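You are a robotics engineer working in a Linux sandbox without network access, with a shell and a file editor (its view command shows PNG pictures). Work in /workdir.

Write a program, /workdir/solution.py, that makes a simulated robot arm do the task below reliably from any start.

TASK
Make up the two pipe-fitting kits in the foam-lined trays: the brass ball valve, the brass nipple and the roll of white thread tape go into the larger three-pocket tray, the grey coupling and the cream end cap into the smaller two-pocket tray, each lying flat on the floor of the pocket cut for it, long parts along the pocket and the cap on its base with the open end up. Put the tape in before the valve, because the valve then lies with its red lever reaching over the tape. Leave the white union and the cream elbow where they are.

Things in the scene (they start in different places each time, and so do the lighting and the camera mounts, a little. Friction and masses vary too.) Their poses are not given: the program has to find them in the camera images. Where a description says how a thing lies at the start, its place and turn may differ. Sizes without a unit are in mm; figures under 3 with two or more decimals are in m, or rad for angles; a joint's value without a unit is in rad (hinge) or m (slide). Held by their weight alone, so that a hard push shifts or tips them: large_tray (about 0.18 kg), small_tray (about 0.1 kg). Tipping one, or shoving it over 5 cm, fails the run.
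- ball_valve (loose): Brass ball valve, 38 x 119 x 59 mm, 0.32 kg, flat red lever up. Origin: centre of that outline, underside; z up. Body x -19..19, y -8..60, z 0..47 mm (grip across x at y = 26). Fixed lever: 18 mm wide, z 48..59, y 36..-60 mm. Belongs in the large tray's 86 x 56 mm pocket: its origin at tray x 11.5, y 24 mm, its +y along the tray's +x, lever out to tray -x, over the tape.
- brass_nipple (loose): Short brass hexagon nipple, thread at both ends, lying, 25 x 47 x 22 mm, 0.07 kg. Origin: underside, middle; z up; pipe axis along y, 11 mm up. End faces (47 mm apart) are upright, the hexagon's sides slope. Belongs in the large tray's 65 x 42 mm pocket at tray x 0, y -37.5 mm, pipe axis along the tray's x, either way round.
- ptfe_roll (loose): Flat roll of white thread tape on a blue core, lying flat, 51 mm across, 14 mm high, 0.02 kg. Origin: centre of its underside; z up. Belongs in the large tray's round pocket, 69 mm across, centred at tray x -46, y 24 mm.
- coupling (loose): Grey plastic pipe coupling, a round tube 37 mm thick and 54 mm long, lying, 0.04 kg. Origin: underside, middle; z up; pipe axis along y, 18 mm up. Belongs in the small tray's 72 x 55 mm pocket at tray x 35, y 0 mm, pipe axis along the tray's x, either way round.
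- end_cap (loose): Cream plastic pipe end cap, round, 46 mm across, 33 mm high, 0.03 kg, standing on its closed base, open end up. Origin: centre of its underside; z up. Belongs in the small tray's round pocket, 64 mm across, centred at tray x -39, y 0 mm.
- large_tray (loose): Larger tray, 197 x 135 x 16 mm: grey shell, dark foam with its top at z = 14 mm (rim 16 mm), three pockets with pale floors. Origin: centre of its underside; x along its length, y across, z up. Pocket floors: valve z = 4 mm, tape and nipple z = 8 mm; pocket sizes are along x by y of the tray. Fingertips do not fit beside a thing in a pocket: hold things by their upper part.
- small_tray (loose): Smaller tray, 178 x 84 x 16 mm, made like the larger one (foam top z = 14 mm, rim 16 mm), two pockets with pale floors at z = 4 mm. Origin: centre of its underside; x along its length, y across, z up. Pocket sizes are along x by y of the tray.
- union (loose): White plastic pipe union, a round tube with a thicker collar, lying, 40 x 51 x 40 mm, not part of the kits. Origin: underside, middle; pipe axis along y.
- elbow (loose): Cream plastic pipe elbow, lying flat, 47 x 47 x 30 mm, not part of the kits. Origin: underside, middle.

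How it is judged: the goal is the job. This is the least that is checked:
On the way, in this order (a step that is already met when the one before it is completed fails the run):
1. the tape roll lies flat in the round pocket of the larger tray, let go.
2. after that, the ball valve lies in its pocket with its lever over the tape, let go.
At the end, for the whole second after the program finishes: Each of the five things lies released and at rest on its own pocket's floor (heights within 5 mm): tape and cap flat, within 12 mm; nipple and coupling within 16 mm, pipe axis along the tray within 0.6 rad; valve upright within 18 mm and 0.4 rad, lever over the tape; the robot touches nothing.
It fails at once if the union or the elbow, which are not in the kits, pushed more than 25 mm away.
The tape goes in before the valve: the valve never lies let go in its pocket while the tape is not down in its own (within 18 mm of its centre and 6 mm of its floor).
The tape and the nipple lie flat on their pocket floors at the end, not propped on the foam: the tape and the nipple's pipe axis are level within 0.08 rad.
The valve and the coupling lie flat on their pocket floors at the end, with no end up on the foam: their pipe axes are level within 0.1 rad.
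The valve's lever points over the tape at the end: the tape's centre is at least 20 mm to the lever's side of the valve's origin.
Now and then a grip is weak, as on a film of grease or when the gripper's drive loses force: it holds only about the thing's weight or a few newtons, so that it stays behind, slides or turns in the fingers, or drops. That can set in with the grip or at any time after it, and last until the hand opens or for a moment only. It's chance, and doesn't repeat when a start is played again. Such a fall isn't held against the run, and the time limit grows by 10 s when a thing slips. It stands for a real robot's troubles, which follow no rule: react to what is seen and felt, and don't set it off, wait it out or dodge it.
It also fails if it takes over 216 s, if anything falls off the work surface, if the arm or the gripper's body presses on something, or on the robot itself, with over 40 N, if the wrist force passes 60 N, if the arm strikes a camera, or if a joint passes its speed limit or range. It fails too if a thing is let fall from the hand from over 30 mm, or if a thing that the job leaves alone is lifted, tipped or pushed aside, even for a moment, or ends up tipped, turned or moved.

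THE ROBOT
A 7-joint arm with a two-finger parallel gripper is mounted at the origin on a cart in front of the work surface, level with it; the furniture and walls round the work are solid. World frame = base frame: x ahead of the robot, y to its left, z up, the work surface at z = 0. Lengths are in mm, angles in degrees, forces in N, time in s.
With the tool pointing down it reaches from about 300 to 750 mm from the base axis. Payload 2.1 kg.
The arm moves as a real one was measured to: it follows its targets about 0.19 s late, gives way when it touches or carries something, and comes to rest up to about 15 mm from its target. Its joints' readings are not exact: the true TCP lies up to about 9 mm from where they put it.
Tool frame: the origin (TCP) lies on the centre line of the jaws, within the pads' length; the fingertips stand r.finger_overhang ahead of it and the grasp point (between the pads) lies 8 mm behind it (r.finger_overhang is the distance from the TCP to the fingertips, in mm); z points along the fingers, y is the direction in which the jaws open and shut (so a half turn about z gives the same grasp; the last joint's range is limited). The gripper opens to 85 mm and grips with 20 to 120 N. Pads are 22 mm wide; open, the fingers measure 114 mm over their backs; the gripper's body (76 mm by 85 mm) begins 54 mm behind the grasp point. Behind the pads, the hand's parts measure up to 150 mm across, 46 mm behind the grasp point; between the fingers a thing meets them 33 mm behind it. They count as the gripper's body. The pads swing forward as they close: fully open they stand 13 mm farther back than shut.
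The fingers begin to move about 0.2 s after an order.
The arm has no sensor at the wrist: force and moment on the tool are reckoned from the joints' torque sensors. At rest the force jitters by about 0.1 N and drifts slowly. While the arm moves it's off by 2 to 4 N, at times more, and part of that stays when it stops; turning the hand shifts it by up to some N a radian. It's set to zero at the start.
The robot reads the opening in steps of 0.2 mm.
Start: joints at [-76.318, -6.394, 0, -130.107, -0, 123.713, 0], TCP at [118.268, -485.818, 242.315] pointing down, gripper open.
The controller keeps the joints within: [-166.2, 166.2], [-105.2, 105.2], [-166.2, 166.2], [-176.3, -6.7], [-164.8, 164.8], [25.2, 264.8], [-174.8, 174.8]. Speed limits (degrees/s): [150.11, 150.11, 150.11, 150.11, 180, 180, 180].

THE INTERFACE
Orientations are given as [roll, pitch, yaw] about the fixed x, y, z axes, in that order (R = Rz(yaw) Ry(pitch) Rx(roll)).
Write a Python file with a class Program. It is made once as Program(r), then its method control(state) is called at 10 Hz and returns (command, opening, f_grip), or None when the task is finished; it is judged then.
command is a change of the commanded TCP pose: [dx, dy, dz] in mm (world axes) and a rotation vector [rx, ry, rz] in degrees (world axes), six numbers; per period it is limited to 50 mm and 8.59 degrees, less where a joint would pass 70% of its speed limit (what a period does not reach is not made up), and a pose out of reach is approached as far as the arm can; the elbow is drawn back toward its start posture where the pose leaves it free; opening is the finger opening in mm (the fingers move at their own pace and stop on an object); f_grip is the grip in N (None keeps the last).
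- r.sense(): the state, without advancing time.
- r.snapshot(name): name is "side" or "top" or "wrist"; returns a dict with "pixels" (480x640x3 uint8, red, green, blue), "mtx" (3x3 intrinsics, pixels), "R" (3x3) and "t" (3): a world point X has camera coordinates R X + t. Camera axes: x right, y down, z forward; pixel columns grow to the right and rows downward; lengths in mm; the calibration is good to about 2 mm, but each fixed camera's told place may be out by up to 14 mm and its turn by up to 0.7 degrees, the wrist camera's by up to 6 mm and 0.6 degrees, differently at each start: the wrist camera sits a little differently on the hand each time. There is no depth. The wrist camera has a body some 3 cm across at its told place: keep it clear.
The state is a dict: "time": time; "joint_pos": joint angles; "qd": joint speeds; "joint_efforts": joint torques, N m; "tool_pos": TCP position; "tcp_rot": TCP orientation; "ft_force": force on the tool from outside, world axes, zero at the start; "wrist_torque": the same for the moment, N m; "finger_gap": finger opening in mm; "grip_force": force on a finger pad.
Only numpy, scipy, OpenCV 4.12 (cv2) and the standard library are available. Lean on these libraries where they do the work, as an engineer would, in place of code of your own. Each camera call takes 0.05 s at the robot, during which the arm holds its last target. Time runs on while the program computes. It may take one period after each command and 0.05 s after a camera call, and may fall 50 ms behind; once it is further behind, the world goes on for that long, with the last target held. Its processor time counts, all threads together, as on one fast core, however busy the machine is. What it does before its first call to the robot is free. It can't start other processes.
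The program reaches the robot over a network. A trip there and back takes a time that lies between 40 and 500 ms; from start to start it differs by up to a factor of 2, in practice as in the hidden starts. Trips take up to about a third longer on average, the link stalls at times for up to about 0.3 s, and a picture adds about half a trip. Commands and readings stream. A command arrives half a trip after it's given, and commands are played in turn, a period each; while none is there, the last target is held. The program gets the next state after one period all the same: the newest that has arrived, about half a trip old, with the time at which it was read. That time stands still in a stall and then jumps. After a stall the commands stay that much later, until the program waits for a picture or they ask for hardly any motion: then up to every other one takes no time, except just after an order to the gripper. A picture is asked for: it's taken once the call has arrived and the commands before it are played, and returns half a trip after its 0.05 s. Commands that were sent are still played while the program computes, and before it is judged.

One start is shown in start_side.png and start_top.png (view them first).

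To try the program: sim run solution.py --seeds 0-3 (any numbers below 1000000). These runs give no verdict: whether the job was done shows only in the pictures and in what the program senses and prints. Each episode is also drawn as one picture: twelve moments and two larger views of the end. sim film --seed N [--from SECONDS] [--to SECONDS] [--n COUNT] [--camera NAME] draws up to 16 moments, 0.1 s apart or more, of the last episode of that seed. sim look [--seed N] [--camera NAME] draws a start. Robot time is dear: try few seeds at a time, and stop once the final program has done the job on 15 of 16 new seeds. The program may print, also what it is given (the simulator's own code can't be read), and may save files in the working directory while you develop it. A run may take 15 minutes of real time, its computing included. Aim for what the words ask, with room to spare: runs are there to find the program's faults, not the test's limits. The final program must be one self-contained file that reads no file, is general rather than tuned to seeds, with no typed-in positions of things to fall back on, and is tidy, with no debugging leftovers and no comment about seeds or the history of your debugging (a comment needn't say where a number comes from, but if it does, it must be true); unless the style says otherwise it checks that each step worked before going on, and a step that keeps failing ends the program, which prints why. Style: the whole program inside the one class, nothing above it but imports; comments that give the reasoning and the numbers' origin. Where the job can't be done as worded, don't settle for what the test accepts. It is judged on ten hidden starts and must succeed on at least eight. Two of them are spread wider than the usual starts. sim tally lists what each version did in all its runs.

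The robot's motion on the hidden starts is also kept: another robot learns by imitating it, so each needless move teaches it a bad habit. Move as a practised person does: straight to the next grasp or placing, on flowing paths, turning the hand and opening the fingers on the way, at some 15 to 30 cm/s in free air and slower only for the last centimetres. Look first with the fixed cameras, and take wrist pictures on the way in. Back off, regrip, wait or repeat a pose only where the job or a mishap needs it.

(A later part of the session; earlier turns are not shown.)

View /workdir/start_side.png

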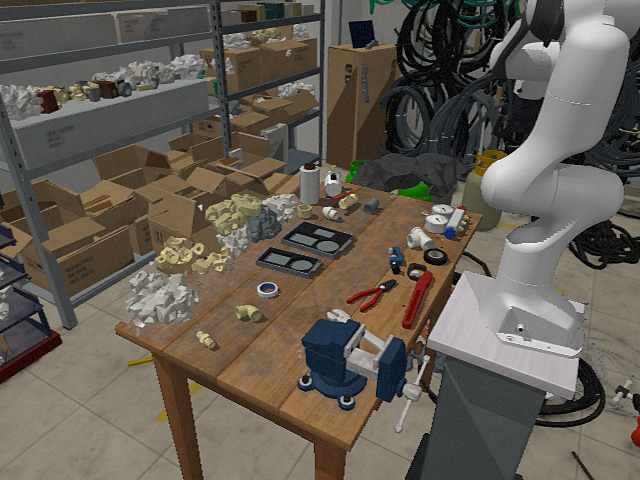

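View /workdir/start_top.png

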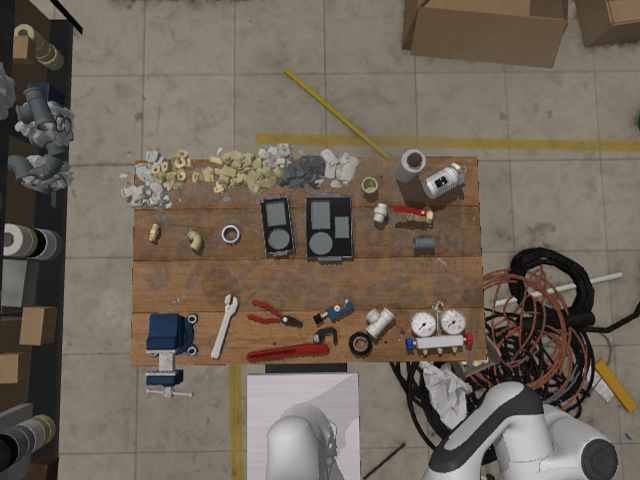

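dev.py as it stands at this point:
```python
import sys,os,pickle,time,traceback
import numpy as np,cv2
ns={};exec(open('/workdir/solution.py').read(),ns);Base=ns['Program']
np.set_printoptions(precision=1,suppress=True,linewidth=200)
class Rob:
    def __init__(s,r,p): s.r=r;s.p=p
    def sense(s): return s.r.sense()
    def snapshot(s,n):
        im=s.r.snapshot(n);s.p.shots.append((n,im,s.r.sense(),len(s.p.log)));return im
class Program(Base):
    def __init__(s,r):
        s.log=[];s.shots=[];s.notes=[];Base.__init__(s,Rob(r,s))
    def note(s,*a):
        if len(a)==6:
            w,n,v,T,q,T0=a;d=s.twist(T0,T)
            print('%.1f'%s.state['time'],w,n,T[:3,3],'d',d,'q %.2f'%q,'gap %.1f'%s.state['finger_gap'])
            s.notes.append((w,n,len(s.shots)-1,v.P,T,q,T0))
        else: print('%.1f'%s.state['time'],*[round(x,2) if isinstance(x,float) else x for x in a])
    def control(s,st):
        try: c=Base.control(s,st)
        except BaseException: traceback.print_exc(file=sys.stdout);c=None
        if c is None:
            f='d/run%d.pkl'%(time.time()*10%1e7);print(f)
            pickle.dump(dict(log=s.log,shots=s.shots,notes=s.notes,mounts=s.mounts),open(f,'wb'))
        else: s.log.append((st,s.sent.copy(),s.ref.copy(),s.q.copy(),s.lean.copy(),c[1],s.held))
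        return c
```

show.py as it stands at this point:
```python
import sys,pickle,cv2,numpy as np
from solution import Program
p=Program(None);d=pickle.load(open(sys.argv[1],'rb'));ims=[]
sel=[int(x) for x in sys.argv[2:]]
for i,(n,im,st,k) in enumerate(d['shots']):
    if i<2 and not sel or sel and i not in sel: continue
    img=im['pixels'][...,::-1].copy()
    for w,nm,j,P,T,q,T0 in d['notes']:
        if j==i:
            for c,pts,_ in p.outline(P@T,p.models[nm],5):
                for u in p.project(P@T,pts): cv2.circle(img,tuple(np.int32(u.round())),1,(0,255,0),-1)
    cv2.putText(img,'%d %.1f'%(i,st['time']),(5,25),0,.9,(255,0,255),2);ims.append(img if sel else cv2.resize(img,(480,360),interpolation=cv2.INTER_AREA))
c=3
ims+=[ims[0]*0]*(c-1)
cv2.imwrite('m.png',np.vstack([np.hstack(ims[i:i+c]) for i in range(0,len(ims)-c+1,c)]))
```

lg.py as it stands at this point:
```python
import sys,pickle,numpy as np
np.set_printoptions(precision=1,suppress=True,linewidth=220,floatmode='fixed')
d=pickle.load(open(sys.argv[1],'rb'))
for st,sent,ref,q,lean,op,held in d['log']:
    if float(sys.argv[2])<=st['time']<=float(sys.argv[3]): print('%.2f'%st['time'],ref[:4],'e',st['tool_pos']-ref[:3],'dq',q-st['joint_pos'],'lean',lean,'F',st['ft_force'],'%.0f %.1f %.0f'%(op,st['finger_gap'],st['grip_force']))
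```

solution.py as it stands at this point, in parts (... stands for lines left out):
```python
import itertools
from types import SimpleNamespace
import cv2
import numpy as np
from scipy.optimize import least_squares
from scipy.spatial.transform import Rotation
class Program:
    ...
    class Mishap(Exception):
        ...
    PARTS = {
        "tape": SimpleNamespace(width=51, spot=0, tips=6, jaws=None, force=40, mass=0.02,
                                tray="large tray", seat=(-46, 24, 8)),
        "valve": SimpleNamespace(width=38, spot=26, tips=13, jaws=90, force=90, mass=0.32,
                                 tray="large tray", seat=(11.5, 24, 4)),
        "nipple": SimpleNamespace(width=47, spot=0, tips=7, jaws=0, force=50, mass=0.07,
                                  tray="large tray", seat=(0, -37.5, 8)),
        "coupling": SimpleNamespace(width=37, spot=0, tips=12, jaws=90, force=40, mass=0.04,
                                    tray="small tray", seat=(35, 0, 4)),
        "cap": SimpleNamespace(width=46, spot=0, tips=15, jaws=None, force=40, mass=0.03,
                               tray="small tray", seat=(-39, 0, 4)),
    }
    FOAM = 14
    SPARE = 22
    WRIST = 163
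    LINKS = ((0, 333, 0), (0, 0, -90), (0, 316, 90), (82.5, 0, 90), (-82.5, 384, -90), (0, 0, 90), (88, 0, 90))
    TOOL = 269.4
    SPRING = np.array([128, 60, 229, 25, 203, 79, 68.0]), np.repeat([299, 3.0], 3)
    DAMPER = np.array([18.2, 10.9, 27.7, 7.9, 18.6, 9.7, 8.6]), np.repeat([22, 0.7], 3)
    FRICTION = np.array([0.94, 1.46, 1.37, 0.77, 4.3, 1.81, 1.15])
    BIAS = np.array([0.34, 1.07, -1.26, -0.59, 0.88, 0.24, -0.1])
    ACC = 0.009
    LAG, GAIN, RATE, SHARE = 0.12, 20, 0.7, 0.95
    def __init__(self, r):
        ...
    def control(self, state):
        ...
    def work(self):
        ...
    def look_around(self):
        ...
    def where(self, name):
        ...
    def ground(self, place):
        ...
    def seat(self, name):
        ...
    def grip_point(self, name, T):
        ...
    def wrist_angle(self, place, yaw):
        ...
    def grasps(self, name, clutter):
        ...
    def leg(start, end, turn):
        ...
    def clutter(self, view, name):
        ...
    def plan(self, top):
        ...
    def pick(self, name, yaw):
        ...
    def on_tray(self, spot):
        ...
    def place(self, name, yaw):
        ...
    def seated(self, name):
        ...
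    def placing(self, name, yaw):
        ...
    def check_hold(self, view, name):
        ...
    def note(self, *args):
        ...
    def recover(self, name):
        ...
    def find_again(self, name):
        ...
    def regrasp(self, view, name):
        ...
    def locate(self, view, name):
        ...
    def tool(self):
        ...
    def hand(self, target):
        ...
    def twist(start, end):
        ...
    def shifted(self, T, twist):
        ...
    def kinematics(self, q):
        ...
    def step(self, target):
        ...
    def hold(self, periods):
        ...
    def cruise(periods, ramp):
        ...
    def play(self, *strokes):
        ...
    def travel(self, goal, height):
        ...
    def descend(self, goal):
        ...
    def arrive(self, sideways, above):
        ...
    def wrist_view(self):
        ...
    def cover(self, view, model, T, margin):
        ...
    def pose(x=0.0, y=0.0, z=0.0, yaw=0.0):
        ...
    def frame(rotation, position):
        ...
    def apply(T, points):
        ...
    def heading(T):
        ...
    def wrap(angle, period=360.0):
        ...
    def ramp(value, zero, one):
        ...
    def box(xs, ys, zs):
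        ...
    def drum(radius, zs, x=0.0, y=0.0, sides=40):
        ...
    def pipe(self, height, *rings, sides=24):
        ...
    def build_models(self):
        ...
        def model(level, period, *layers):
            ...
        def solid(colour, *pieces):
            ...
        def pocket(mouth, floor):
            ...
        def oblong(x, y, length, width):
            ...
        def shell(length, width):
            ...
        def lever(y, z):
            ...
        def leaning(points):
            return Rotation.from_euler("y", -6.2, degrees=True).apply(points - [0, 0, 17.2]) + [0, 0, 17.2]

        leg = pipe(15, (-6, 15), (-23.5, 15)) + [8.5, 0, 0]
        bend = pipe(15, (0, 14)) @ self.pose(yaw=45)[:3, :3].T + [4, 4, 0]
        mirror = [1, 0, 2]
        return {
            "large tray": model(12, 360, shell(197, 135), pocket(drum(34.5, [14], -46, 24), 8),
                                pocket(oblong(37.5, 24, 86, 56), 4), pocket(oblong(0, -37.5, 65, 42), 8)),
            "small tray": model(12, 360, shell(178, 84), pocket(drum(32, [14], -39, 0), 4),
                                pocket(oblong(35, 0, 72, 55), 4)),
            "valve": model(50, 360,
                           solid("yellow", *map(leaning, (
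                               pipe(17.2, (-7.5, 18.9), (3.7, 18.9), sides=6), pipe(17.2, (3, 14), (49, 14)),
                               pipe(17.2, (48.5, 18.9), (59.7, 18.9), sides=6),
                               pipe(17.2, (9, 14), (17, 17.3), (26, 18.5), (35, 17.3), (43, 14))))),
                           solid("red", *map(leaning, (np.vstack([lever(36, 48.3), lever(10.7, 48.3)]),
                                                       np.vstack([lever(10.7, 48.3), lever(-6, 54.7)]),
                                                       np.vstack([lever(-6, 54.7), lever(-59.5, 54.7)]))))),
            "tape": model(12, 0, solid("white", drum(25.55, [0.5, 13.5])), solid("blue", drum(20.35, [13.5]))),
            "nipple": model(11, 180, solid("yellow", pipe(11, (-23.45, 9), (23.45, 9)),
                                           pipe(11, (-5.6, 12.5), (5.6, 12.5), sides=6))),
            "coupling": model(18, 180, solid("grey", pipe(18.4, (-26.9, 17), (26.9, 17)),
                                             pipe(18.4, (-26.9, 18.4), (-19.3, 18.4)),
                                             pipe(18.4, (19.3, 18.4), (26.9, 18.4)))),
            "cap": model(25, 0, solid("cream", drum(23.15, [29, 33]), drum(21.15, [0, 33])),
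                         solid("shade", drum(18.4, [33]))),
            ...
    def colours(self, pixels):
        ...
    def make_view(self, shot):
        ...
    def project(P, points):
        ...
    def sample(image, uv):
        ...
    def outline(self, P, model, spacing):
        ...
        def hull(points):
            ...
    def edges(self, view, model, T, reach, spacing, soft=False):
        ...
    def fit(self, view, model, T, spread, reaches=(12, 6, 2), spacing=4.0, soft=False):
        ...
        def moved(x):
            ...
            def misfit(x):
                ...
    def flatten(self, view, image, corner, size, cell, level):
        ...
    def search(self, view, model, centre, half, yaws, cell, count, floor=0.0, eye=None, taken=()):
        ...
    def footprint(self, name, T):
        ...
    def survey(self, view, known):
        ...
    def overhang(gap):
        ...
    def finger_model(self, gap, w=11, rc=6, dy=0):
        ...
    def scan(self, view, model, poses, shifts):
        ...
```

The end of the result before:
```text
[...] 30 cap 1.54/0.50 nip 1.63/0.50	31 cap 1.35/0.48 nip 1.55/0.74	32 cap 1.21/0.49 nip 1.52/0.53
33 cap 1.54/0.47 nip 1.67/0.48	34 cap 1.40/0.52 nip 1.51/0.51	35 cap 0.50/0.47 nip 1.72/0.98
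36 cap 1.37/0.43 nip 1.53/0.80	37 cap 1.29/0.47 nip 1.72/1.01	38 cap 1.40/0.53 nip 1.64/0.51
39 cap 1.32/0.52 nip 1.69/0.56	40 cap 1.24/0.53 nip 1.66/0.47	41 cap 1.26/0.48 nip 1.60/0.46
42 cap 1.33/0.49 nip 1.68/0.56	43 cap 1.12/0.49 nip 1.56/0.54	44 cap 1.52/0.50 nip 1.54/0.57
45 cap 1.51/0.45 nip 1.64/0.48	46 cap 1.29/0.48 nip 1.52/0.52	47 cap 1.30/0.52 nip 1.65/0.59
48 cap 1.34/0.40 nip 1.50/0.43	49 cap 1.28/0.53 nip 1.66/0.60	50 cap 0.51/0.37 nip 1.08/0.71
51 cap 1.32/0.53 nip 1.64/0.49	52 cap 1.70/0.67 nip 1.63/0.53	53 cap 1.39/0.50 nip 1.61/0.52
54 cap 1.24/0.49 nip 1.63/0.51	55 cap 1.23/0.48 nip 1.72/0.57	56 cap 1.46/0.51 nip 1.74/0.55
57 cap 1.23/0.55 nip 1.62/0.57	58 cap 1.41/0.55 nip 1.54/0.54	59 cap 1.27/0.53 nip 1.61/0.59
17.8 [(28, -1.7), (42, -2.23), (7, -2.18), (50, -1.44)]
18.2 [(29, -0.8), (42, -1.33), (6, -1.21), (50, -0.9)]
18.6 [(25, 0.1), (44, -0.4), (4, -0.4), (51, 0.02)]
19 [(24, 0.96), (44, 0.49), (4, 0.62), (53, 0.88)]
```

```bash
cd /workdir; sed -i 's/drum(18.4, \[33\])/drum(18.7, [33])/' solution.py; for s in 2 4 10 20 25; do echo $s; done >/dev/null; sim run dev.py --seeds 4,10,20,25 2>&1 | grep -v fingers
```

```text
seed 4: ran (53.93 s, 1.0 s of it while the program computed)
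  peaks (forces smoothed over 0.04 s; joint_speed as a share of its limit): {'wrist_N': 9.84, 'joint_speed': 0.51}
  printed:
    4.4 find z -2.7 nipple [ 508.1 -466.6   -2.3] d [ 10.5 -19.5  -0.    0.    0.    0.7] q 0.90 gap 68.9
    6.2 arrived 4 [-0.6  1.5  3.2]
    10.1 hold nipple [-1.7  0.6 13.5] d [-3.   0.6 -1.4  0.4  0.   0. ] q 0.75 gap 45.5
    10.1 find z -1.4 large tray [584.8  73.   -1.4] d [2.4 9.6 0.  0.  0.  0.7] q 0.65 gap 45.5
    11.6 arrived 4 [-2.5  1.3  1. ]
    12.6 seat nipple [576.3  35.5   6.4] d [ -0.9  -0.9  -0.1  -0.8   0.1 179.1] q 0.79 gap 56.9
    14.9 find z -1.1 tape [ 667.5 -137.7   -1.6] d [-0.5 -1.7 -0.   0.   0.   0. ] q 0.44 gap 73.1
    16.4 arrived 3 [-2.3 -0.3  6.1]
    19.5 hold tape [-3.1 -0.2 16.9] d [-1.  -0.2  3.9  2.4  1.2 -0. ] q 0.76 gap 47.6
    19.5 find z 0.0 large tray [586.   73.8  -0.8] d [1.2 0.7 0.7 0.  0.  0. ] q 0.65 gap 47.6
    20.8 arrived 3 [-2.4  1.   3.9]
    21.8 seat tape [544.3 107.2   6.9] d [ -1.7   0.5  -0.4  -0.7  -0.2 102.8] q 0.72 gap 61.1
    24.4 find z -2.7 valve [555.8 394.1  -1.5] d [ 1.4  6.3 -0.   0.   0.   1.3] q 0.81 gap 60.0
    26.0 arrived 3 [-1.5 -2.3  4.9]
    29.3 hold valve [-28.4   0.4  24. ] d [-0.4  0.3  2.2 -0.7 -1.4 -0.6] q 0.17 gap 33.7
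    29.3 find z -0.7 large tray [587.1  72.8  -0.8] d [ 1.  -1.  -0.1  0.   0.  -0.4] q 0.73 gap 33.7
    30.8 arrived 3 [-3.1 -1.  -0.1]
    31.8 seat valve [603.   91.3   0.7] d [-0.4 -2.5 -2.5 -2.1 -0.4 -2.5] q 0.74 gap 48.0
    34.1 find z -2.0 coupling [630.7 283.5  -1.2] d [ 2.5  1.4 -0.   0.   0.  -0.5] q 0.90 gap 59.0
    35.6 arrived 3 [-1.  -0.6  4.6]
    39.5 hold coupling [-1.7 -0.1 22.6] d [-2.4 -0.1  1.2 -0.2 -1.8  0. ] q 0.68 gap 35.2
    39.5 find z -2.1 small tray [ 478.5 -155.8   -1.5] d [ 0.4 -2.  -0.   0.   0.   0.8] q 0.90 gap 35.2
    41.1 arrived 5 [-0.9 -0.6  1.1]
    42.2 seat coupling [ 513.2 -158.9    3.1] d [  0.2   2.4   0.6  -0.3  -1.6 178.8] q 0.60 gap 47.0
    44.3 find z -1.0 cap [ 601.8 -264.2   -1.4] d [ 1.2 -0.9  0.   0.   0.   0. ] q 0.79 gap 67.9
    45.8 arrived 3 [-0.4 -0.1  5. ]
    48.5 hold cap [-0.5  0.2 23.1] d [-0.9  0.2 -0.3 -1.   0.8  0. ] q 0.72 gap 44.1
    48.5 find z -1.7 small tray [ 478.6 -153.8   -1.5] d [ 0.1  1.9 -0.   0.   0.   0.1] q 0.73 gap 44.1
    50.0 arrived 4 [0.  0.6 2.4]
    51.0 seat cap [ 440.8 -147.5    3.1] d [  0.8   0.2   0.6  -1.    0.2 100.4] q 0.74 gap 56.1
    Both kits are made up.
    d/run2199790.pkl
seed 10: ran (55.68 s, 1.15 s of it while the program computed)
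  peaks (forces smoothed over 0.04 s; joint_speed as a share of its limit): {'wrist_N': 15.89, 'joint_speed': 0.46}
  printed:
    3.5 find z -1.2 cap [ 401.8 -378.1   -1.1] d [ -0.8 -14.2  -0.    0.    0.    0. ] q 0.80 gap 68.1
    5.1 arrived 2 [1.5 1.9 3.7]
    8.0 hold cap [-1.2  0.5 24.5] d [-1.   0.5  0.4 -0.8  0.7  0. ] q 0.75 gap 43.9
    8.0 find z -1.7 small tray [466.8 -77.6  -1.5] d [ 3.4  2.3 -0.   0.   0.   0.6] q 0.90 gap 43.9
    9.4 arrived 2 [0.1 1.5 3.6]
    10.2 seat cap [429.1 -84.6   3.2] d [ 0.8 -0.3  0.8 -1.2  0.2 97.8] q 0.73 gap 56.1
    12.4 find z -1.8 tape [ 576.  -287.2   -1.5] d [ 0.6 -2.4  0.   0.   0.   0. ] q 0.97 gap 73.1
    13.8 arrived 2 [0.9 2.3 3.9]
    17.2 hold tape [-0.8  0.1 14.1] d [-0.7  0.1  0.6 -1.1  0.6  0. ] q 0.80 gap 48.2
    17.2 find z -1.6 large tray [490.   93.   -1.6] d [2.5 2.5 0.  0.  0.  0.2] q 0.85 gap 48.2
    18.5 arrived 2 [-0.6  0.9  3.4]
    19.3 seat tape [449.2 123.7   6.5] d [  0.3  -0.9   0.1  -0.7   0.1 100. ] q 0.83 gap 61.1
    21.5 find z -2.0 coupling [678.9 170.9  -1.7] d [ 2.4 -1.6 -0.   0.   0.  -1. ] q 0.77 gap 59.0
    22.9 arrived 2 [-0.7 -0.3  3.4]
    25.8 hold coupling [-1.1  0.3 21.7] d [-1.9  0.3  0.1 -0.4 -1.3 -0. ] q 0.68 gap 35.0
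    25.8 find z -1.9 small tray [467.1 -78.8  -1.7] d [ 0.4 -1.2 -0.2  0.   0.   0. ] q 0.91 gap 35.0
    27.1 arrived 2 [-0.5 -0.8  2.9]
    27.8 seat coupling [501.9 -73.1   2.9] d [  0.3  -0.3   0.6   0.3   0.5 178.8] q 0.60 gap 47.0
    30.5 find z -0.9 nipple [ 558.4 -442.2   -1.4] d [-1.6 -3.5  0.   0.   0.  -0.5] q 0.87 gap 68.9
    31.9 arrived 2 [-0.3  1.2  4.6]
    34.8 again nipple [ 558.3 -442.5   -1.7] d [-0.1 -0.3 -0.3 -0.7  0.4  1.6] q 0.91 gap 68.9
    36.0 refind nipple [ 557.9 -441.9   -1.1] d [-0.4  0.6  0.6  0.5  0.5  0.2] q 0.91 gap 68.9
    37.4 arrived 2 [0.2 2.1 2.7]
    41.0 hold nipple [-0.1 -0.3 14.5] d [ 1.4 -0.3 -0.5 -1.3  0.  -0. ] q 0.82 gap 45.5
    41.0 find z -1.3 large tray [489.7  93.   -1.6] d [-0.3  0.   0.   0.   0.   0.2] q 0.80 gap 45.5
    42.3 arrived 2 [-1.3  1.6  3.2]
    43.1 seat nipple [484.8  55.8   7.1] d [   1.4   -0.3    0.6    1.8   -1.9 -179.9] q 0.81 gap 56.9
    46.0 find z -1.2 valve [ 504.2 -327.1   -1.5] d [-1.1 -0.5  0.   0.   0.   0.9] q 0.84 gap 60.0
    47.4 arrived 1 [-1.6  0.3  6.8]
    50.9 hold valve [26.3 -0.1 22.6] d [ 1.9 -0.2  0.4  1.   0.3 -0.1] q 0.65 gap 33.7
    50.9 find z -1.8 large tray [489.7  92.9  -1.6] d [-0.  -0.1 -0.   0.   0.  -0.3] q 0.87 gap 33.7
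    52.1 arrived 2 [-3.2  1.4  0.4]
    52.9 seat valve [503.4 115.    3.3] d [-1.8  0.4  0.9 -0.1  0.8 -0.1] q 0.71 gap 48.0
    Both kits are made up.
    d/run2199760.pkl
seed 20: ran (56.59 s, 1.03 s of it while the program computed)
  peaks (forces smoothed over 0.04 s; joint_speed as a share of its limit): {'wrist_N': 15.15, 'joint_speed': 0.56}
  printed:
    4.0 find z -1.8 cap [ 431.2 -460.2   -1.6] d [-3.1  8.9 -0.   0.   0.   0. ] q 0.92 gap 68.1
    5.6 arrived 3 [0.8 2.1 6.5]
    9.7 hold cap [-0.4 -0.  23.3] d [-1.5 -0.  -0.  -0.1  1.3  0. ] q 0.90 gap 44.1
    9.7 find z -1.5 small tray [566.4 125.   -1.5] d [ 9.2 -3.3 -0.   0.   0.   0.2] q 0.78 gap 44.1
    11.2 arrived 4 [-2.6  0.7  1.2]
    12.2 seat cap [527.9 114.9   2.8] d [-0.7 -0.5  0.3 -0.6  0.4 65.3] q 0.75 gap 56.1
    14.6 find z -1.0 nipple [406.7 315.2  -1.2] d [ 6.   2.  -0.   0.   0.   1.4] q 0.86 gap 68.9
    16.2 arrived 4 [-2.4 -0.4  2.8]
    20.5 hold nipple [-2.6  0.8 14.6] d [-1.   0.8 -0.8 -1.2  0.   0. ] q 0.72 gap 45.5
    20.5 find z -2.2 large tray [ 470.7 -227.4   -1.9] d [-1.2 -2.3 -0.   0.   0.   0.1] q 0.60 gap 45.5
    22.1 arrived 4 [-1.3 -0.5  1.7]
    23.1 seat nipple [ 472.6 -265.7    7.5] d [  1.3  -0.8   1.4   3.1   3.6 179.2] q 0.54 gap 56.9
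    25.3 find z -1.7 tape [ 513.6 -399.1   -1.8] d [-0.3  0.6 -0.   0.   0.   0. ] q 0.97 gap 73.1
    26.9 arrived 4 [-0.3  0.5  2.6]
    29.8 hold tape [-1.5 -0.  13.9] d [-2.  -0.   0.4 -0.9  0.9  0. ] q 0.82 gap 48.2
    29.8 find z -0.3 large tray [ 472.4 -225.1   -1.3] d [ 1.6  2.3  0.6  0.   0.  -0. ] q 0.64 gap 48.2
    31.3 arrived 4 [0.4 1.6 1.7]
    32.3 seat tape [ 426.8 -200.5    6.3] d [ 0.8  1.3 -0.4 -1.1  0.6 91. ] q 0.79 gap 61.1
    34.5 find z -1.6 coupling [ 387.8 -369.4   -1.4] d [ 2.   1.7  0.   0.   0.  -1. ] q 0.95 gap 59.0
    36.2 arrived 4 [-0.1  0.2  2.5]
    40.1 hold coupling [-1.5 -0.7 22.3] d [-1.6 -0.7  0.5  1.8 -0.8 -0. ] q 0.74 gap 35.0
    40.1 find z -4.0 small tray [568.1 123.9  -2.2] d [ 1.6 -1.1 -0.8  0.   0.  -0.1] q 0.72 gap 35.0
    41.6 arrived 4 [-0.9 -0.3  2. ]
    42.6 seat coupling [602.9 132.    1.7] d [  0.8  -0.4  -0.1  -1.7   3.8 179.5] q 0.50 gap 47.0
    45.2 find z -1.1 valve [516.5 363.   -1.8] d [ 5.4 -3.  -0.   0.   0.  -0.4] q 0.81 gap 60.0
    46.9 arrived 3 [ 0.  -2.9  6.2]
    51.0 hold valve [20.4 -0.  20.7] d [-3.  -0.1 -1.3  0.2 -0.2 -0.1] q 0.52 gap 33.7
    51.0 find z -0.4 large tray [ 471.1 -226.8   -1.3] d [-1.3 -1.7  0.1  0.   0.  -0.2] q 0.73 gap 33.7
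    52.6 arrived 4 [-1.6 -1.   3. ]
    53.6 seat valve [ 481.6 -202.9    4.4] d [-0.7 -0.3  1.7 -0.1  1.5  0.1] q 0.64 gap 48.0
    Both kits are made up.
    d/run2199641.pkl
seed 25: ran (55.8 s, 0.92 s of it while the program computed)
  peaks (forces smoothed over 0.04 s; joint_speed as a share of its limit): {'wrist_N': 11.75, 'joint_speed': 0.43}
  printed:
    4.5 find z -1.2 nipple [ 575.3 -433.7   -1. ] d [ 4.8 -8.4 -0.   0.   0.  -1.2] q 0.82 gap 68.9
    6.2 arrived 4 [0.  1.2 2.8]
    10.2 hold nipple [-0.6 -0.2 15.1] d [-0.3 -0.2 -0.  -0.6  0.   0. ] q 0.78 gap 45.5
    10.2 find z -2.3 large tray [522.6 145.3  -2.1] d [12.7  9.6 -0.   0.   0.  -0.1] q 0.80 gap 45.5
    11.9 arrived 4 [-1.8  1.9  1.1]
    12.9 seat nipple [521.3 108.4   6.4] d [ 1.   0.5  0.5 -2.2 -0.9  0.3] q 0.76 gap 56.9
    16.2 find z -2.1 tape [ 370.6 -302.9   -1.7] d [-0.6  2.8 -0.   0.   0.   0. ] q 0.98 gap 73.1
    17.8 arrived 4 [-0.9  0.6  2.7]
    21.6 hold tape [ 0.1  0.1 14.1] d [ 1.8  0.1  0.3 -0.6 -1.1 -0. ] q 0.81 gap 48.2
    21.6 find z -1.3 large tray [522.5 146.2  -1.7] d [-0.   0.9  0.3  0.   0.  -0.2] q 0.76 gap 48.2
    23.0 arrived 4 [-1.1  1.1  2.4]
    24.0 seat tape [478.7 173.4   6. ] d [ 0.5  0.3 -0.3 -1.  -0.4 93.5] q 0.77 gap 61.1
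    26.5 find z -1.7 coupling [450.5 391.7  -1.7] d [6.5 3.9 0.  0.  0.  2. ] q 0.96 gap 59.0
    28.0 arrived 3 [-0.9  0.1  6.5]
    31.7 hold coupling [-0.8 -0.1 22. ] d [-1.4 -0.1  0.1  0.5 -0.6 -0. ] q 0.77 gap 35.0
    31.7 find z -1.9 small tray [516.7 -17.9  -1.8] d [ 0.2 -3.6  0.   0.   0.  -0.4] q 0.91 gap 35.0
    33.2 arrived 4 [-0.6 -1.4  1.9]
    34.2 seat coupling [551.6 -10.6   2.9] d [  0.3   2.3   0.7   0.6   0.6 179.5] q 0.58 gap 47.0
    36.3 find z -1.4 valve [ 564.3 -114.9   -1.7] d [-0.2 -4.   0.   0.   0.  -1.3] q 0.83 gap 60.0
    38.1 arrived 4 [-0.8 -1.1  2.3]
    41.2 hold valve [-27.7  -1.1  23.8] d [-1.8 -1.   1.2 -0.2  1.6  1.5] q 0.76 gap 33.7
    41.2 find z -1.9 large tray [522.6 143.5  -1.8] d [ 0.  -2.7 -0.1  0.   0.  -0.1] q 0.77 gap 33.7
    42.5 arrived 3 [-2.4  0.7  3.7]
    43.6 seat valve [535.  166.6   1.6] d [-0.6 -0.1 -0.6 -0.3 -1.6 -0.1] q 0.77 gap 48.0
    45.6 find z -1.6 cap [669.7 196.5  -1.7] d [ 4.3 -1.9  0.   0.   0.   0. ] q 0.58 gap 67.9
    47.1 arrived 3 [-0.6 -0.1  6.3]
    50.2 hold cap [ 0.4  0.5 23.4] d [-0.5  0.5  0.1 -1.1  0.5 -0. ] q 0.88 gap 44.1
    50.2 find z -2.5 small tray [516.8 -16.5  -1.9] d [ 0.1  1.4 -0.1  0.   0.  -0. ] q 0.87 gap 44.1
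    51.7 arrived 4 [-0.5 -0.6  3.5]
    52.8 seat cap [479.  -22.9   3. ] d [ 0.8 -0.9  0.9 -1.1  0.4 82.5] q 0.87 gap 56.1
    Both kits are made up.
    d/run2199673.pkl
seed 4 drawn, picture: /workdir/pics/film_10_4.png
seed 10 drawn, picture: /workdir/pics/film_10_10.png
seed 20 drawn, picture: /workdir/pics/film_10_20.png
seed 25 drawn, picture: /workdir/pics/film_10_25.png
4 run
```

```bash
cd /workdir; python3 show.py d/run2199790.pkl 5 9 10; cp m.png m0.png;  python3 show.py d/run2199641.pkl 14 15 4; cp m.png m1.png; python3 show.py d/run2199673.pkl 14 15 16; python3 -c "
import cv2,numpy as np
cv2.imwrite('m.png',np.vstack([cv2.imread(f) for f in ('m0.png','m1.png','m.png')]))"; python3 lg.py d/run2199760.pkl 31 36.2 | cut -c1-62,150-
```

View /workdir/m.png

```text
31.02 [ 558.4 -442.2   45.1   36.8] e [ 3.2  7.5 56.6] dq [-1.  1.6] 69 68.9 0
31.12 [ 558.4 -442.2   33.2   36.8] e [ 1.6  5.6 65.3] dq [-1.  1.3] 69 68.9 0
31.21 [ 558.4 -442.2   23.8   36.8] e [ 0.4  3.1 68.9] dq [-1.  0.4] 69 68.9 0
31.31 [ 558.4 -442.2   17.6   36.8] e [-0.2  1.1 65.5] dq [-1.  0.9] 69 68.9 0
31.42 [ 558.4 -442.2   14.6   36.8] e [-0.4  0.5 55.1] dq [-1.  1.1] 69 68.9 0
31.52 [ 558.4 -442.2   14.0   36.8] e [-0.4  0.6 42.2] dq [-1. -0.1] 69 68.9 0
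31.62 [ 558.4 -442.2   14.0   36.8] e [-0.3  0.8 29.2] dq [-1.  0.9] 69 68.9 0
31.72 [ 558.4 -442.2   14.0   36.8] e [-0.1  0.9 18.0] dq [-1. -0.4] 69 68.9 0
31.82 [ 558.4 -442.2   14.0   36.8] e [-0.1  1.0  9.2] dq [-1.  0.8] 69 68.9 0
31.89 [ 558.4 -442.2   14.0   36.8] e [-0.3  1.2  4.6] dq [-1.  0.2] 0 68.9 0
32.02 [ 558.4 -442.2   14.0   36.8] e [-0.5  1.5  0.5] dq [-1. -0.5] 0 68.9 0
32.11 [ 558.4 -442.2   14.0   36.8] e [-0.6  1.5 -0.4] dq [-1. -0.2] 0 68.9 0
32.22 [ 558.4 -442.2   14.0   36.8] e [-0.5  1.5 -0.5] dq [-1. -0.3] 0 68.9 0
32.31 [ 558.4 -442.2   14.0   36.8] e [-0.4  1.4 -0.4] dq [-1. -0.1] 0 68.9 0
32.41 [ 558.4 -442.2   16.1   36.8] e [-0.4  1.4 -2.5] dq [-1. -0.2] 0 68.9 0
32.52 [ 558.4 -442.2   25.9   36.8] e [ -0.3   1.4 -12.2] dq [2.0 -0.4] 0 54.6 0
32.62 [ 558.4 -442.2   42.9   36.8] e [  0.5   0.8 -28.2] dq [1.9 -0.3] 0 45.5 51
32.68 [ 558.4 -442.2   62.7   36.8] e [  0.7   0.7 -47.9] dq [1.4 -0.5] 0 45.5 51
32.82 [ 558.2 -440.9   79.7   37.0] e [  0.6  -0.5 -65.6] dq [1.6  0.1] 0 46.6 18
32.92 [ 557.2 -434.2   89.4   37.5] e [  1.7  -7.3 -75.2] dq [1.7 -0.2] 0 46.8 8
33.02 [ 555.1 -420.8   91.5   38.7] e [  4.4 -21.3 -74.5] dq [1.9 -1.2] 0 46.8 7
33.12 [ 552.2 -400.8   91.5   40.4] e [  7.7 -41.5 -66.7] dq [[ 0.6 -2.3 -2.3] 0 46.8 3
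33.22 [ 550.4 -388.9   91.5   41.5] e [  9.5 -53.3 -52.4] dq [[ 0.6 -1.7 -1.7] 0 33.5 0
33.31 [ 549.3 -381.7   91.5   42.1] e [ 11.2 -60.5 -35.7] dq [[ 1.4 -2.1 -0.2] 0 18.8 0
33.42 [ 548.7 -377.4   91.5   42.5] e [ 12.6 -62.8 -17.3] dq [[ 1.0 -2.6 -0.2] 0 1.7 0
33.52 [ 548.3 -374.8   91.5   42.7] e [ 11.8 -57.6  -6.4] dq [[ 2.3 -2.9 -0.1] 0 0.0 0
33.62 [ 548.6 -376.6   93.8   42.7] e [  7.5 -41.1  -3.4] dq [2.2  0.5] 69 0.0 0
33.71 [ 550.0 -385.1  104.2   42.7] e [  3.4 -18.0 -10.9] dq [1.2 -0.4] 69 0.0 0
33.82 [ 552.6 -399.9  120.8   42.7] e [  0.1   8.4 -25.5] dq [2.6 -0.5] 69 0.0 0
33.92 [ 555.6 -417.2  137.3   42.7] e [ -3.3  33.3 -42.6] dq [2.6  0.8] 69 0.0 0
34.02 [ 558.1 -432.0  147.7   42.7] e [ -6.3  53.8 -54.7] dq [[ 1.1 -2.2  0.1] 69 0.0 0
34.12 [ 559.6 -440.5  150.0   42.7] e [ -8.1  65.2 -57.8] dq [[ 1.6 -1.8  1.1] 69 0.0 0
34.22 [ 559.9 -442.3  150.0   42.7] e [ -7.1  64.5 -55.1] dq [[ 1.0 -1.6 -0.7] 69 8.3 0
34.32 [ 559.8 -442.3  148.2   42.6] e [ -5.8  56.8 -43.2] dq [0.7 -0.5] 69 23.4 0
35.00 [ 559.5 -442.3  139.9   41.8] e [-0.0  2.0  7.1] dq [ 0.  0.7] 69 68.9 0
35.10 [ 559.1 -442.4  126.6   40.6] e [ 0.4  2.1 20.3] dq [ 0.  0.5] 69 68.9 0
35.20 [ 558.6 -442.5  113.4   39.4] e [ 0.8  2.2 33.6] dq [ 0.  0.7] 69 68.9 0
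35.29 [ 558.3 -442.5  105.1   38.6] e [ 1.1  2.2 41.9] dq [ 0.  0.6] 69 68.9 0
35.39 [ 558.3 -442.5  103.3   38.5] e [ 1.1  2.3 43.3] dq [ 0.  1.5] 69 68.9 0
35.50 [ 558.2 -442.4  101.5   38.5] e [ 0.2  2.2 40.8] dq [ 0.  1.4] 69 68.9 0
36.06 [ 558.1 -442.2   95.2   38.6] e [0.4 1.4 9.1] dq [ 0.9  .9] 69 68.9 0
36.17 [ 557.9 -441.9   85.1   38.6] e [ 0.6  1.1 19.3] dq [ 0.  1.1] 69 68.9 0
```

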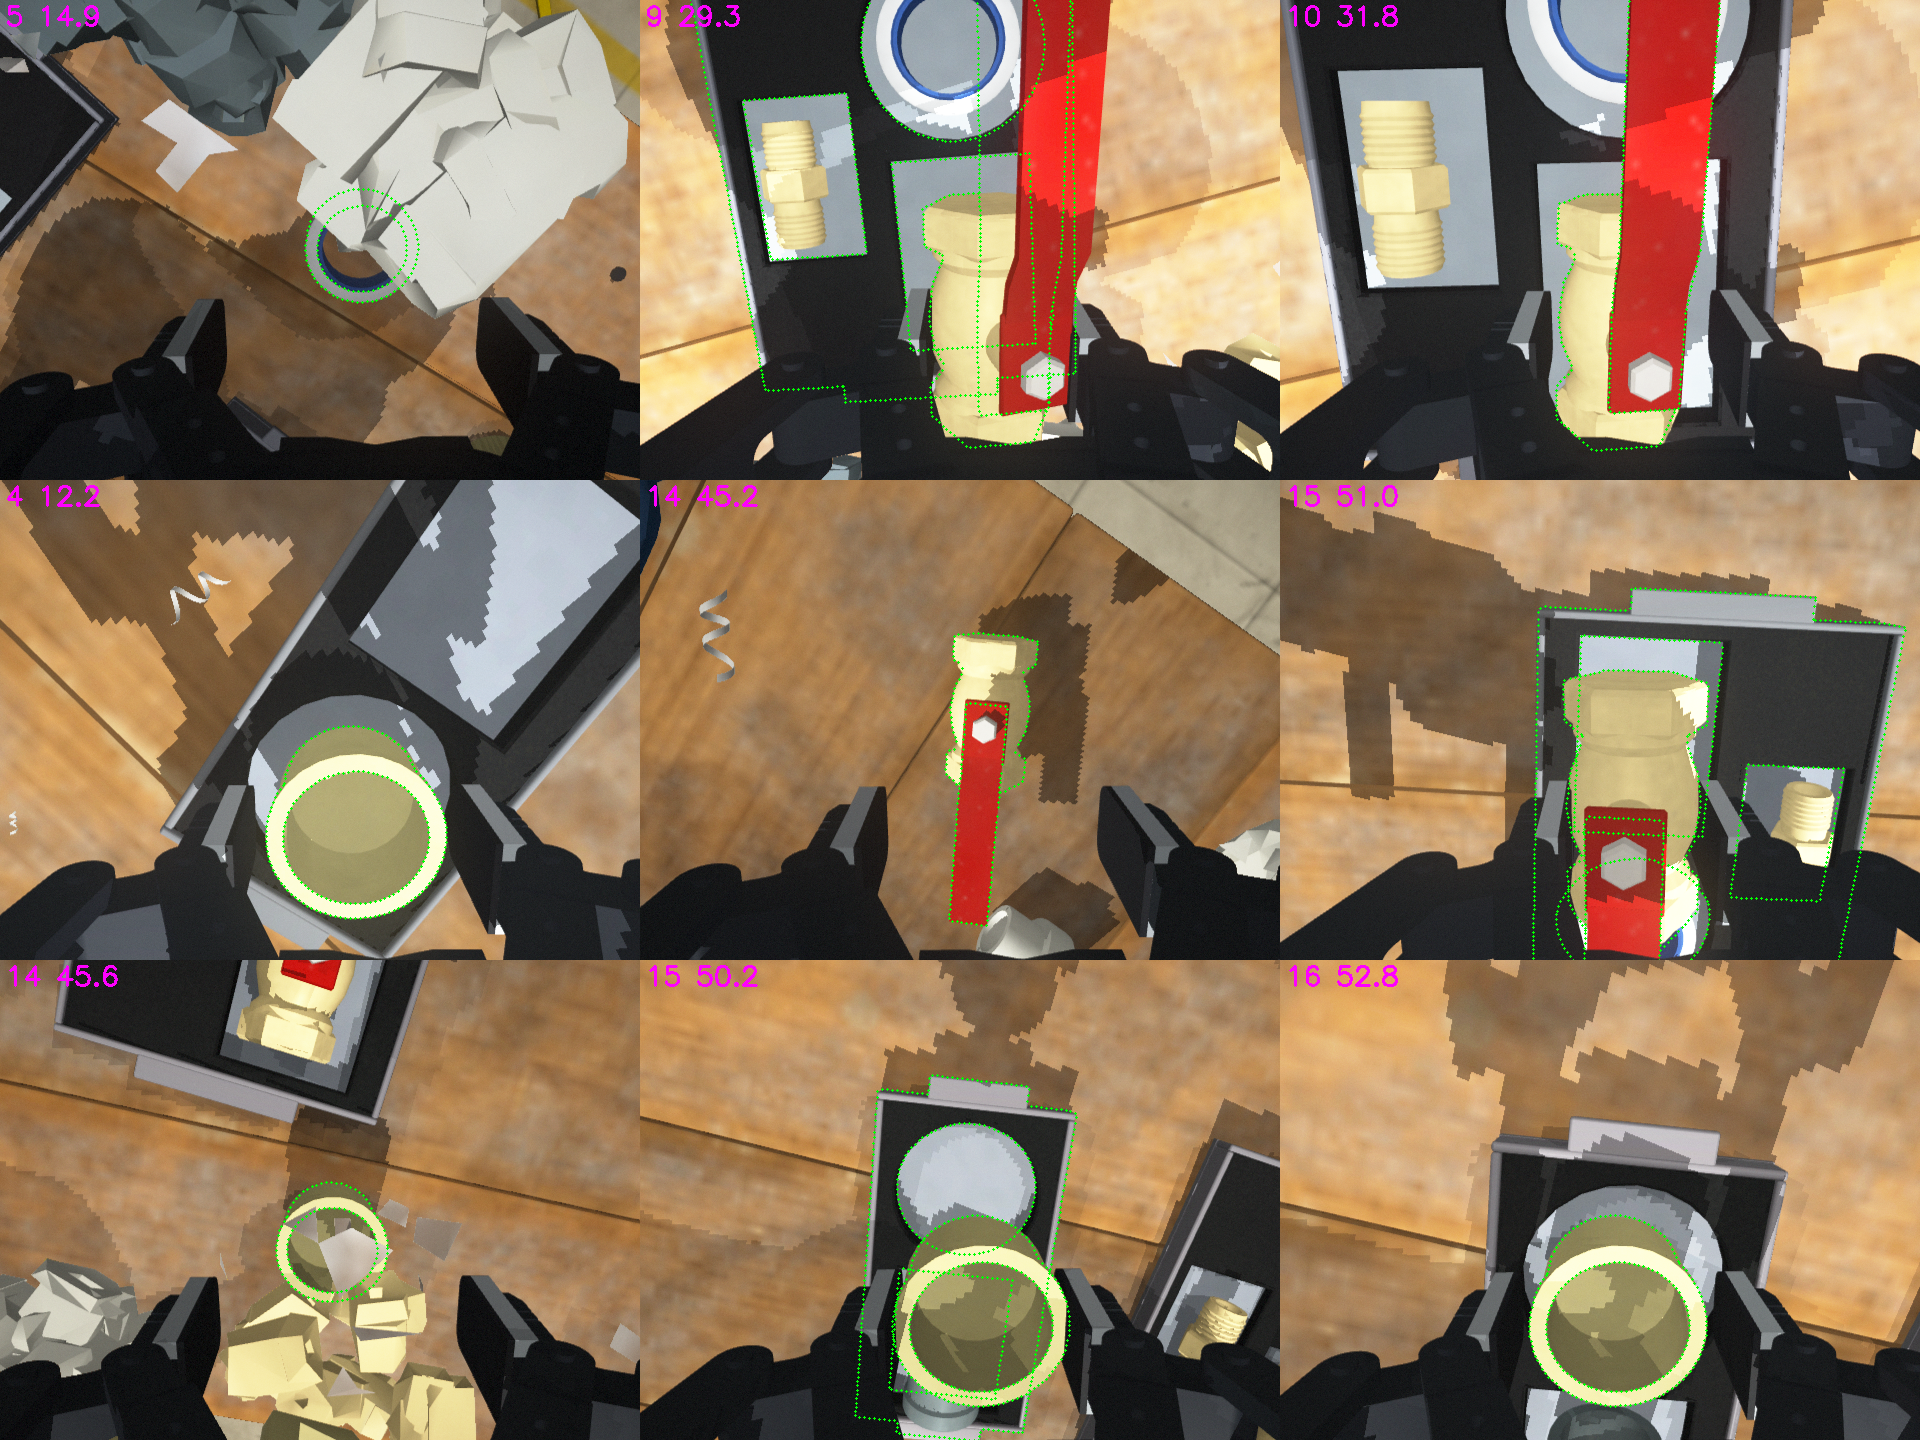

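```bash
cd /workdir; cat > res.py <<'E'
import sys,pickle,numpy as np
from solution import Program
p=Program(None);np.set_printoptions(precision=1,suppress=True,linewidth=200)
R=[]
for f in sys.argv[1:]:
    L=pickle.load(open(f,'rb'))['log']
    for i in range(1,len(L)-6):
        if L[i][5]==0 and L[i-1][5]>0:
            st=L[i+5][0];ref=L[i][2];e=st['tool_pos']-ref[:3];u=ref[:2]/np.linalg.norm(ref[:2]);p.state=st
            R.append([np.linalg.norm(ref[:2]),np.degrees(np.arctan2(ref[1],ref[0])),e[:2]@u,e[1]*u[0]-e[0]*u[1],e[2],*p.twist(p.hand(ref),p.tool())[3:]])
R=np.array(R);print(R[R[:,1].argsort()]);print(R.mean(0),R.std(0))
E
python3 res.py d/run2199*.pkl
cat > drop.py <<'E'
exec(open('/workdir/dev.py').read())
Dev=Program
class Program(Dev):
    count={};which=('valve','cap','coupling','tape','nipple')
    def control(s,st):
        c=Dev.control(s,st)
        if c and s.held in s.which:
            n=s.count[s.held]=s.count.get(s.held,0)+1
            if 12<=n<15: return c[0],c[1]+Base.PARTS[s.held].width+12,c[2]
        return c
E
sim run drop.py --seeds 5
```

```text
[[630.7 -46.9  -1.3   0.7  -0.3   0.2   0.1  -0.2]
 [535.6 -43.6  -0.1   0.1  -0.1  -0.2   0.2  -0.3]
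 [551.7 -43.3   0.2   0.7   0.4   0.1  -0.2   0.3]
 [689.9 -42.6  -1.6   0.8  -0.6   0.2   0.1  -0.2]
 [478.6 -39.3  -0.4   1.7  -0.    0.1   0.4  -0. ]
 [711.7 -38.4  -1.2   1.7  -0.4   0.5  -0.2   0.1]
 [712.2 -38.4  -1.2   0.9  -0.4  -0.    0.2   0.3]
 [650.5 -37.9  -0.5  -0.1  -0.2  -0.6   0.4   0. ]
 [720.5 -37.   -0.5   1.6  -0.4   0.3  -0.4  -0.2]
 [619.8 -34.7  -1.6   0.5  -0.6   0.1   0.5   0.2]
 [643.7 -26.5  -0.4   2.2  -0.3   0.2  -0.1  -0.3]
 [657.3 -23.7  -0.5   0.4  -0.2  -0.4   0.1  -0.1]
 [601.2 -12.1  -0.1   0.3  -0.1  -0.4   0.    0.1]
 [681.5 -11.7  -2.4  -0.3  -0.8  -0.3   0.6   0.3]
 [700.1  14.1  -0.9  -0.1  -0.2   0.3   0.   -0.3]
 [697.9  16.3  -0.9  -0.1  -0.3   0.3   0.   -0.3]
 [691.5  24.2  -1.4  -0.6  -0.4   0.1   0.1  -0.3]
 [662.   33.9  -2.4  -0.2  -0.8  -0.1   0.5  -0.2]
 [634.7  37.4  -2.1  -2.3  -0.7  -0.1   0.4   0.2]
 [514.5  37.8  -1.5  -0.8  -0.2  -0.2   0.4   0.3]
 [597.   41.   -0.7  -0.2   0.1   0.1   0.1  -0.1]]
[637.3 -12.9  -1.    0.3  -0.3   0.    0.2  -0. ] [67.5 31.6  0.7  1.   0.3  0.3  0.3  0.2]
seed 5: ran (16.22 s, 0.64 s of it while the program computed)
  peaks (forces smoothed over 0.04 s; joint_speed as a share of its limit): {'wrist_N': 5.55, 'joint_speed': 0.23}
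  printed:
    3.8 fingers [-3.2 -1.4  2.5] 0.8
    3.8 find z -1.9 cap [ 539.4 -385.    -1.7] d [  2.5 -10.9  -0.    0.    0.    0. ] q 0.83 gap 68.1
    5.3 arrived 2 [0.1 1.  3.8]
    7.9 s, cap: it slipped out of the fingers
    9.9 fingers [-3.4 -1.4  1.9] 0.62
    9.9 again cap [ 602.2 -141.1   28.3] d [ 62.7 243.9  30.    0.5  24.8  -1.3] q 0.08 gap 67.9
    9.9 s, cap: it is not to be seen
    11.3 fingers [-3.4 -1.4  1.9] 0.64
    11.3 again cap [ 509.  -227.5  -40.4] d [-30.4 157.4 -38.8  -9.3   4.7 -26.9] q 0.17 gap 67.9
    11.3 s, cap: it is not to be seen
    12.8 again cap [ 509.2 -229.2  -35.9] d [-30.2 155.8 -34.2 -11.9   8.4  11.2] q 0.17 gap 67.9
    12.8 s, cap: it is not to be seen
    14.2 again cap [ 616.3 -148.5    3.4] d [ 76.8 236.4   5.1   2.7  21.   -4.6] q 0.08 gap 67.9
    14.2 s, cap: it is not to be seen
    Stopping: the cap could not be put in its pocket.
    d/run2200900.pkl
seed 5 drawn, picture: /workdir/pics/film_11_5.png
1 run
```

View /workdir/pics/film_11_5.png

```bash
cd /workdir; python3 show.py d/run2200900.pkl 3 4 5; sim film --seed 5 --from 7 --to 10 --n 12 --camera wrist
```

View /workdir/m.png

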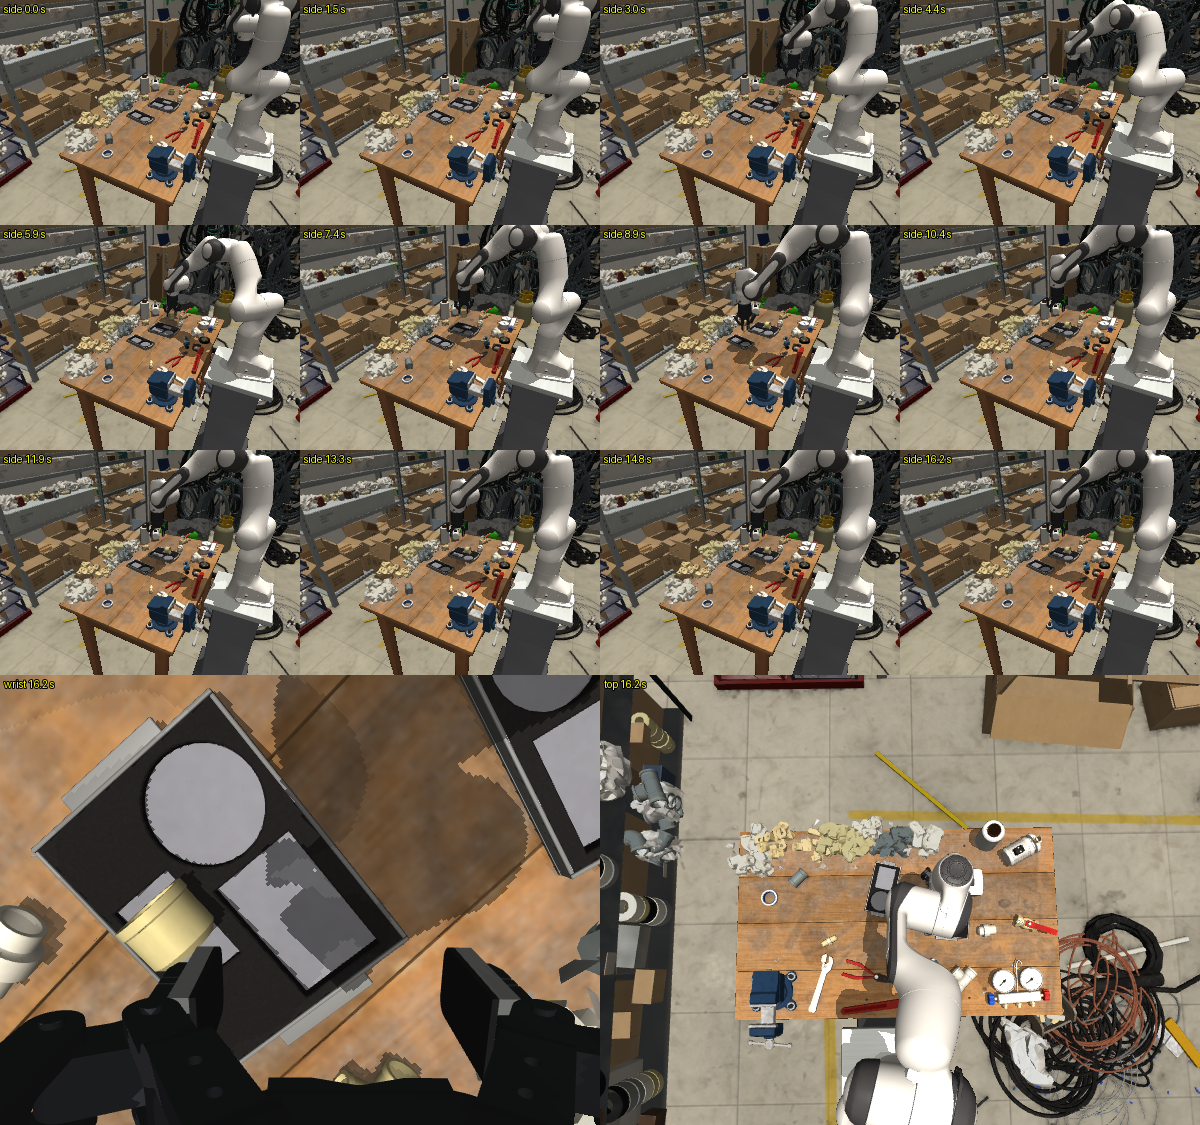

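```text
picture: /workdir/pics/part_0_5.png
```

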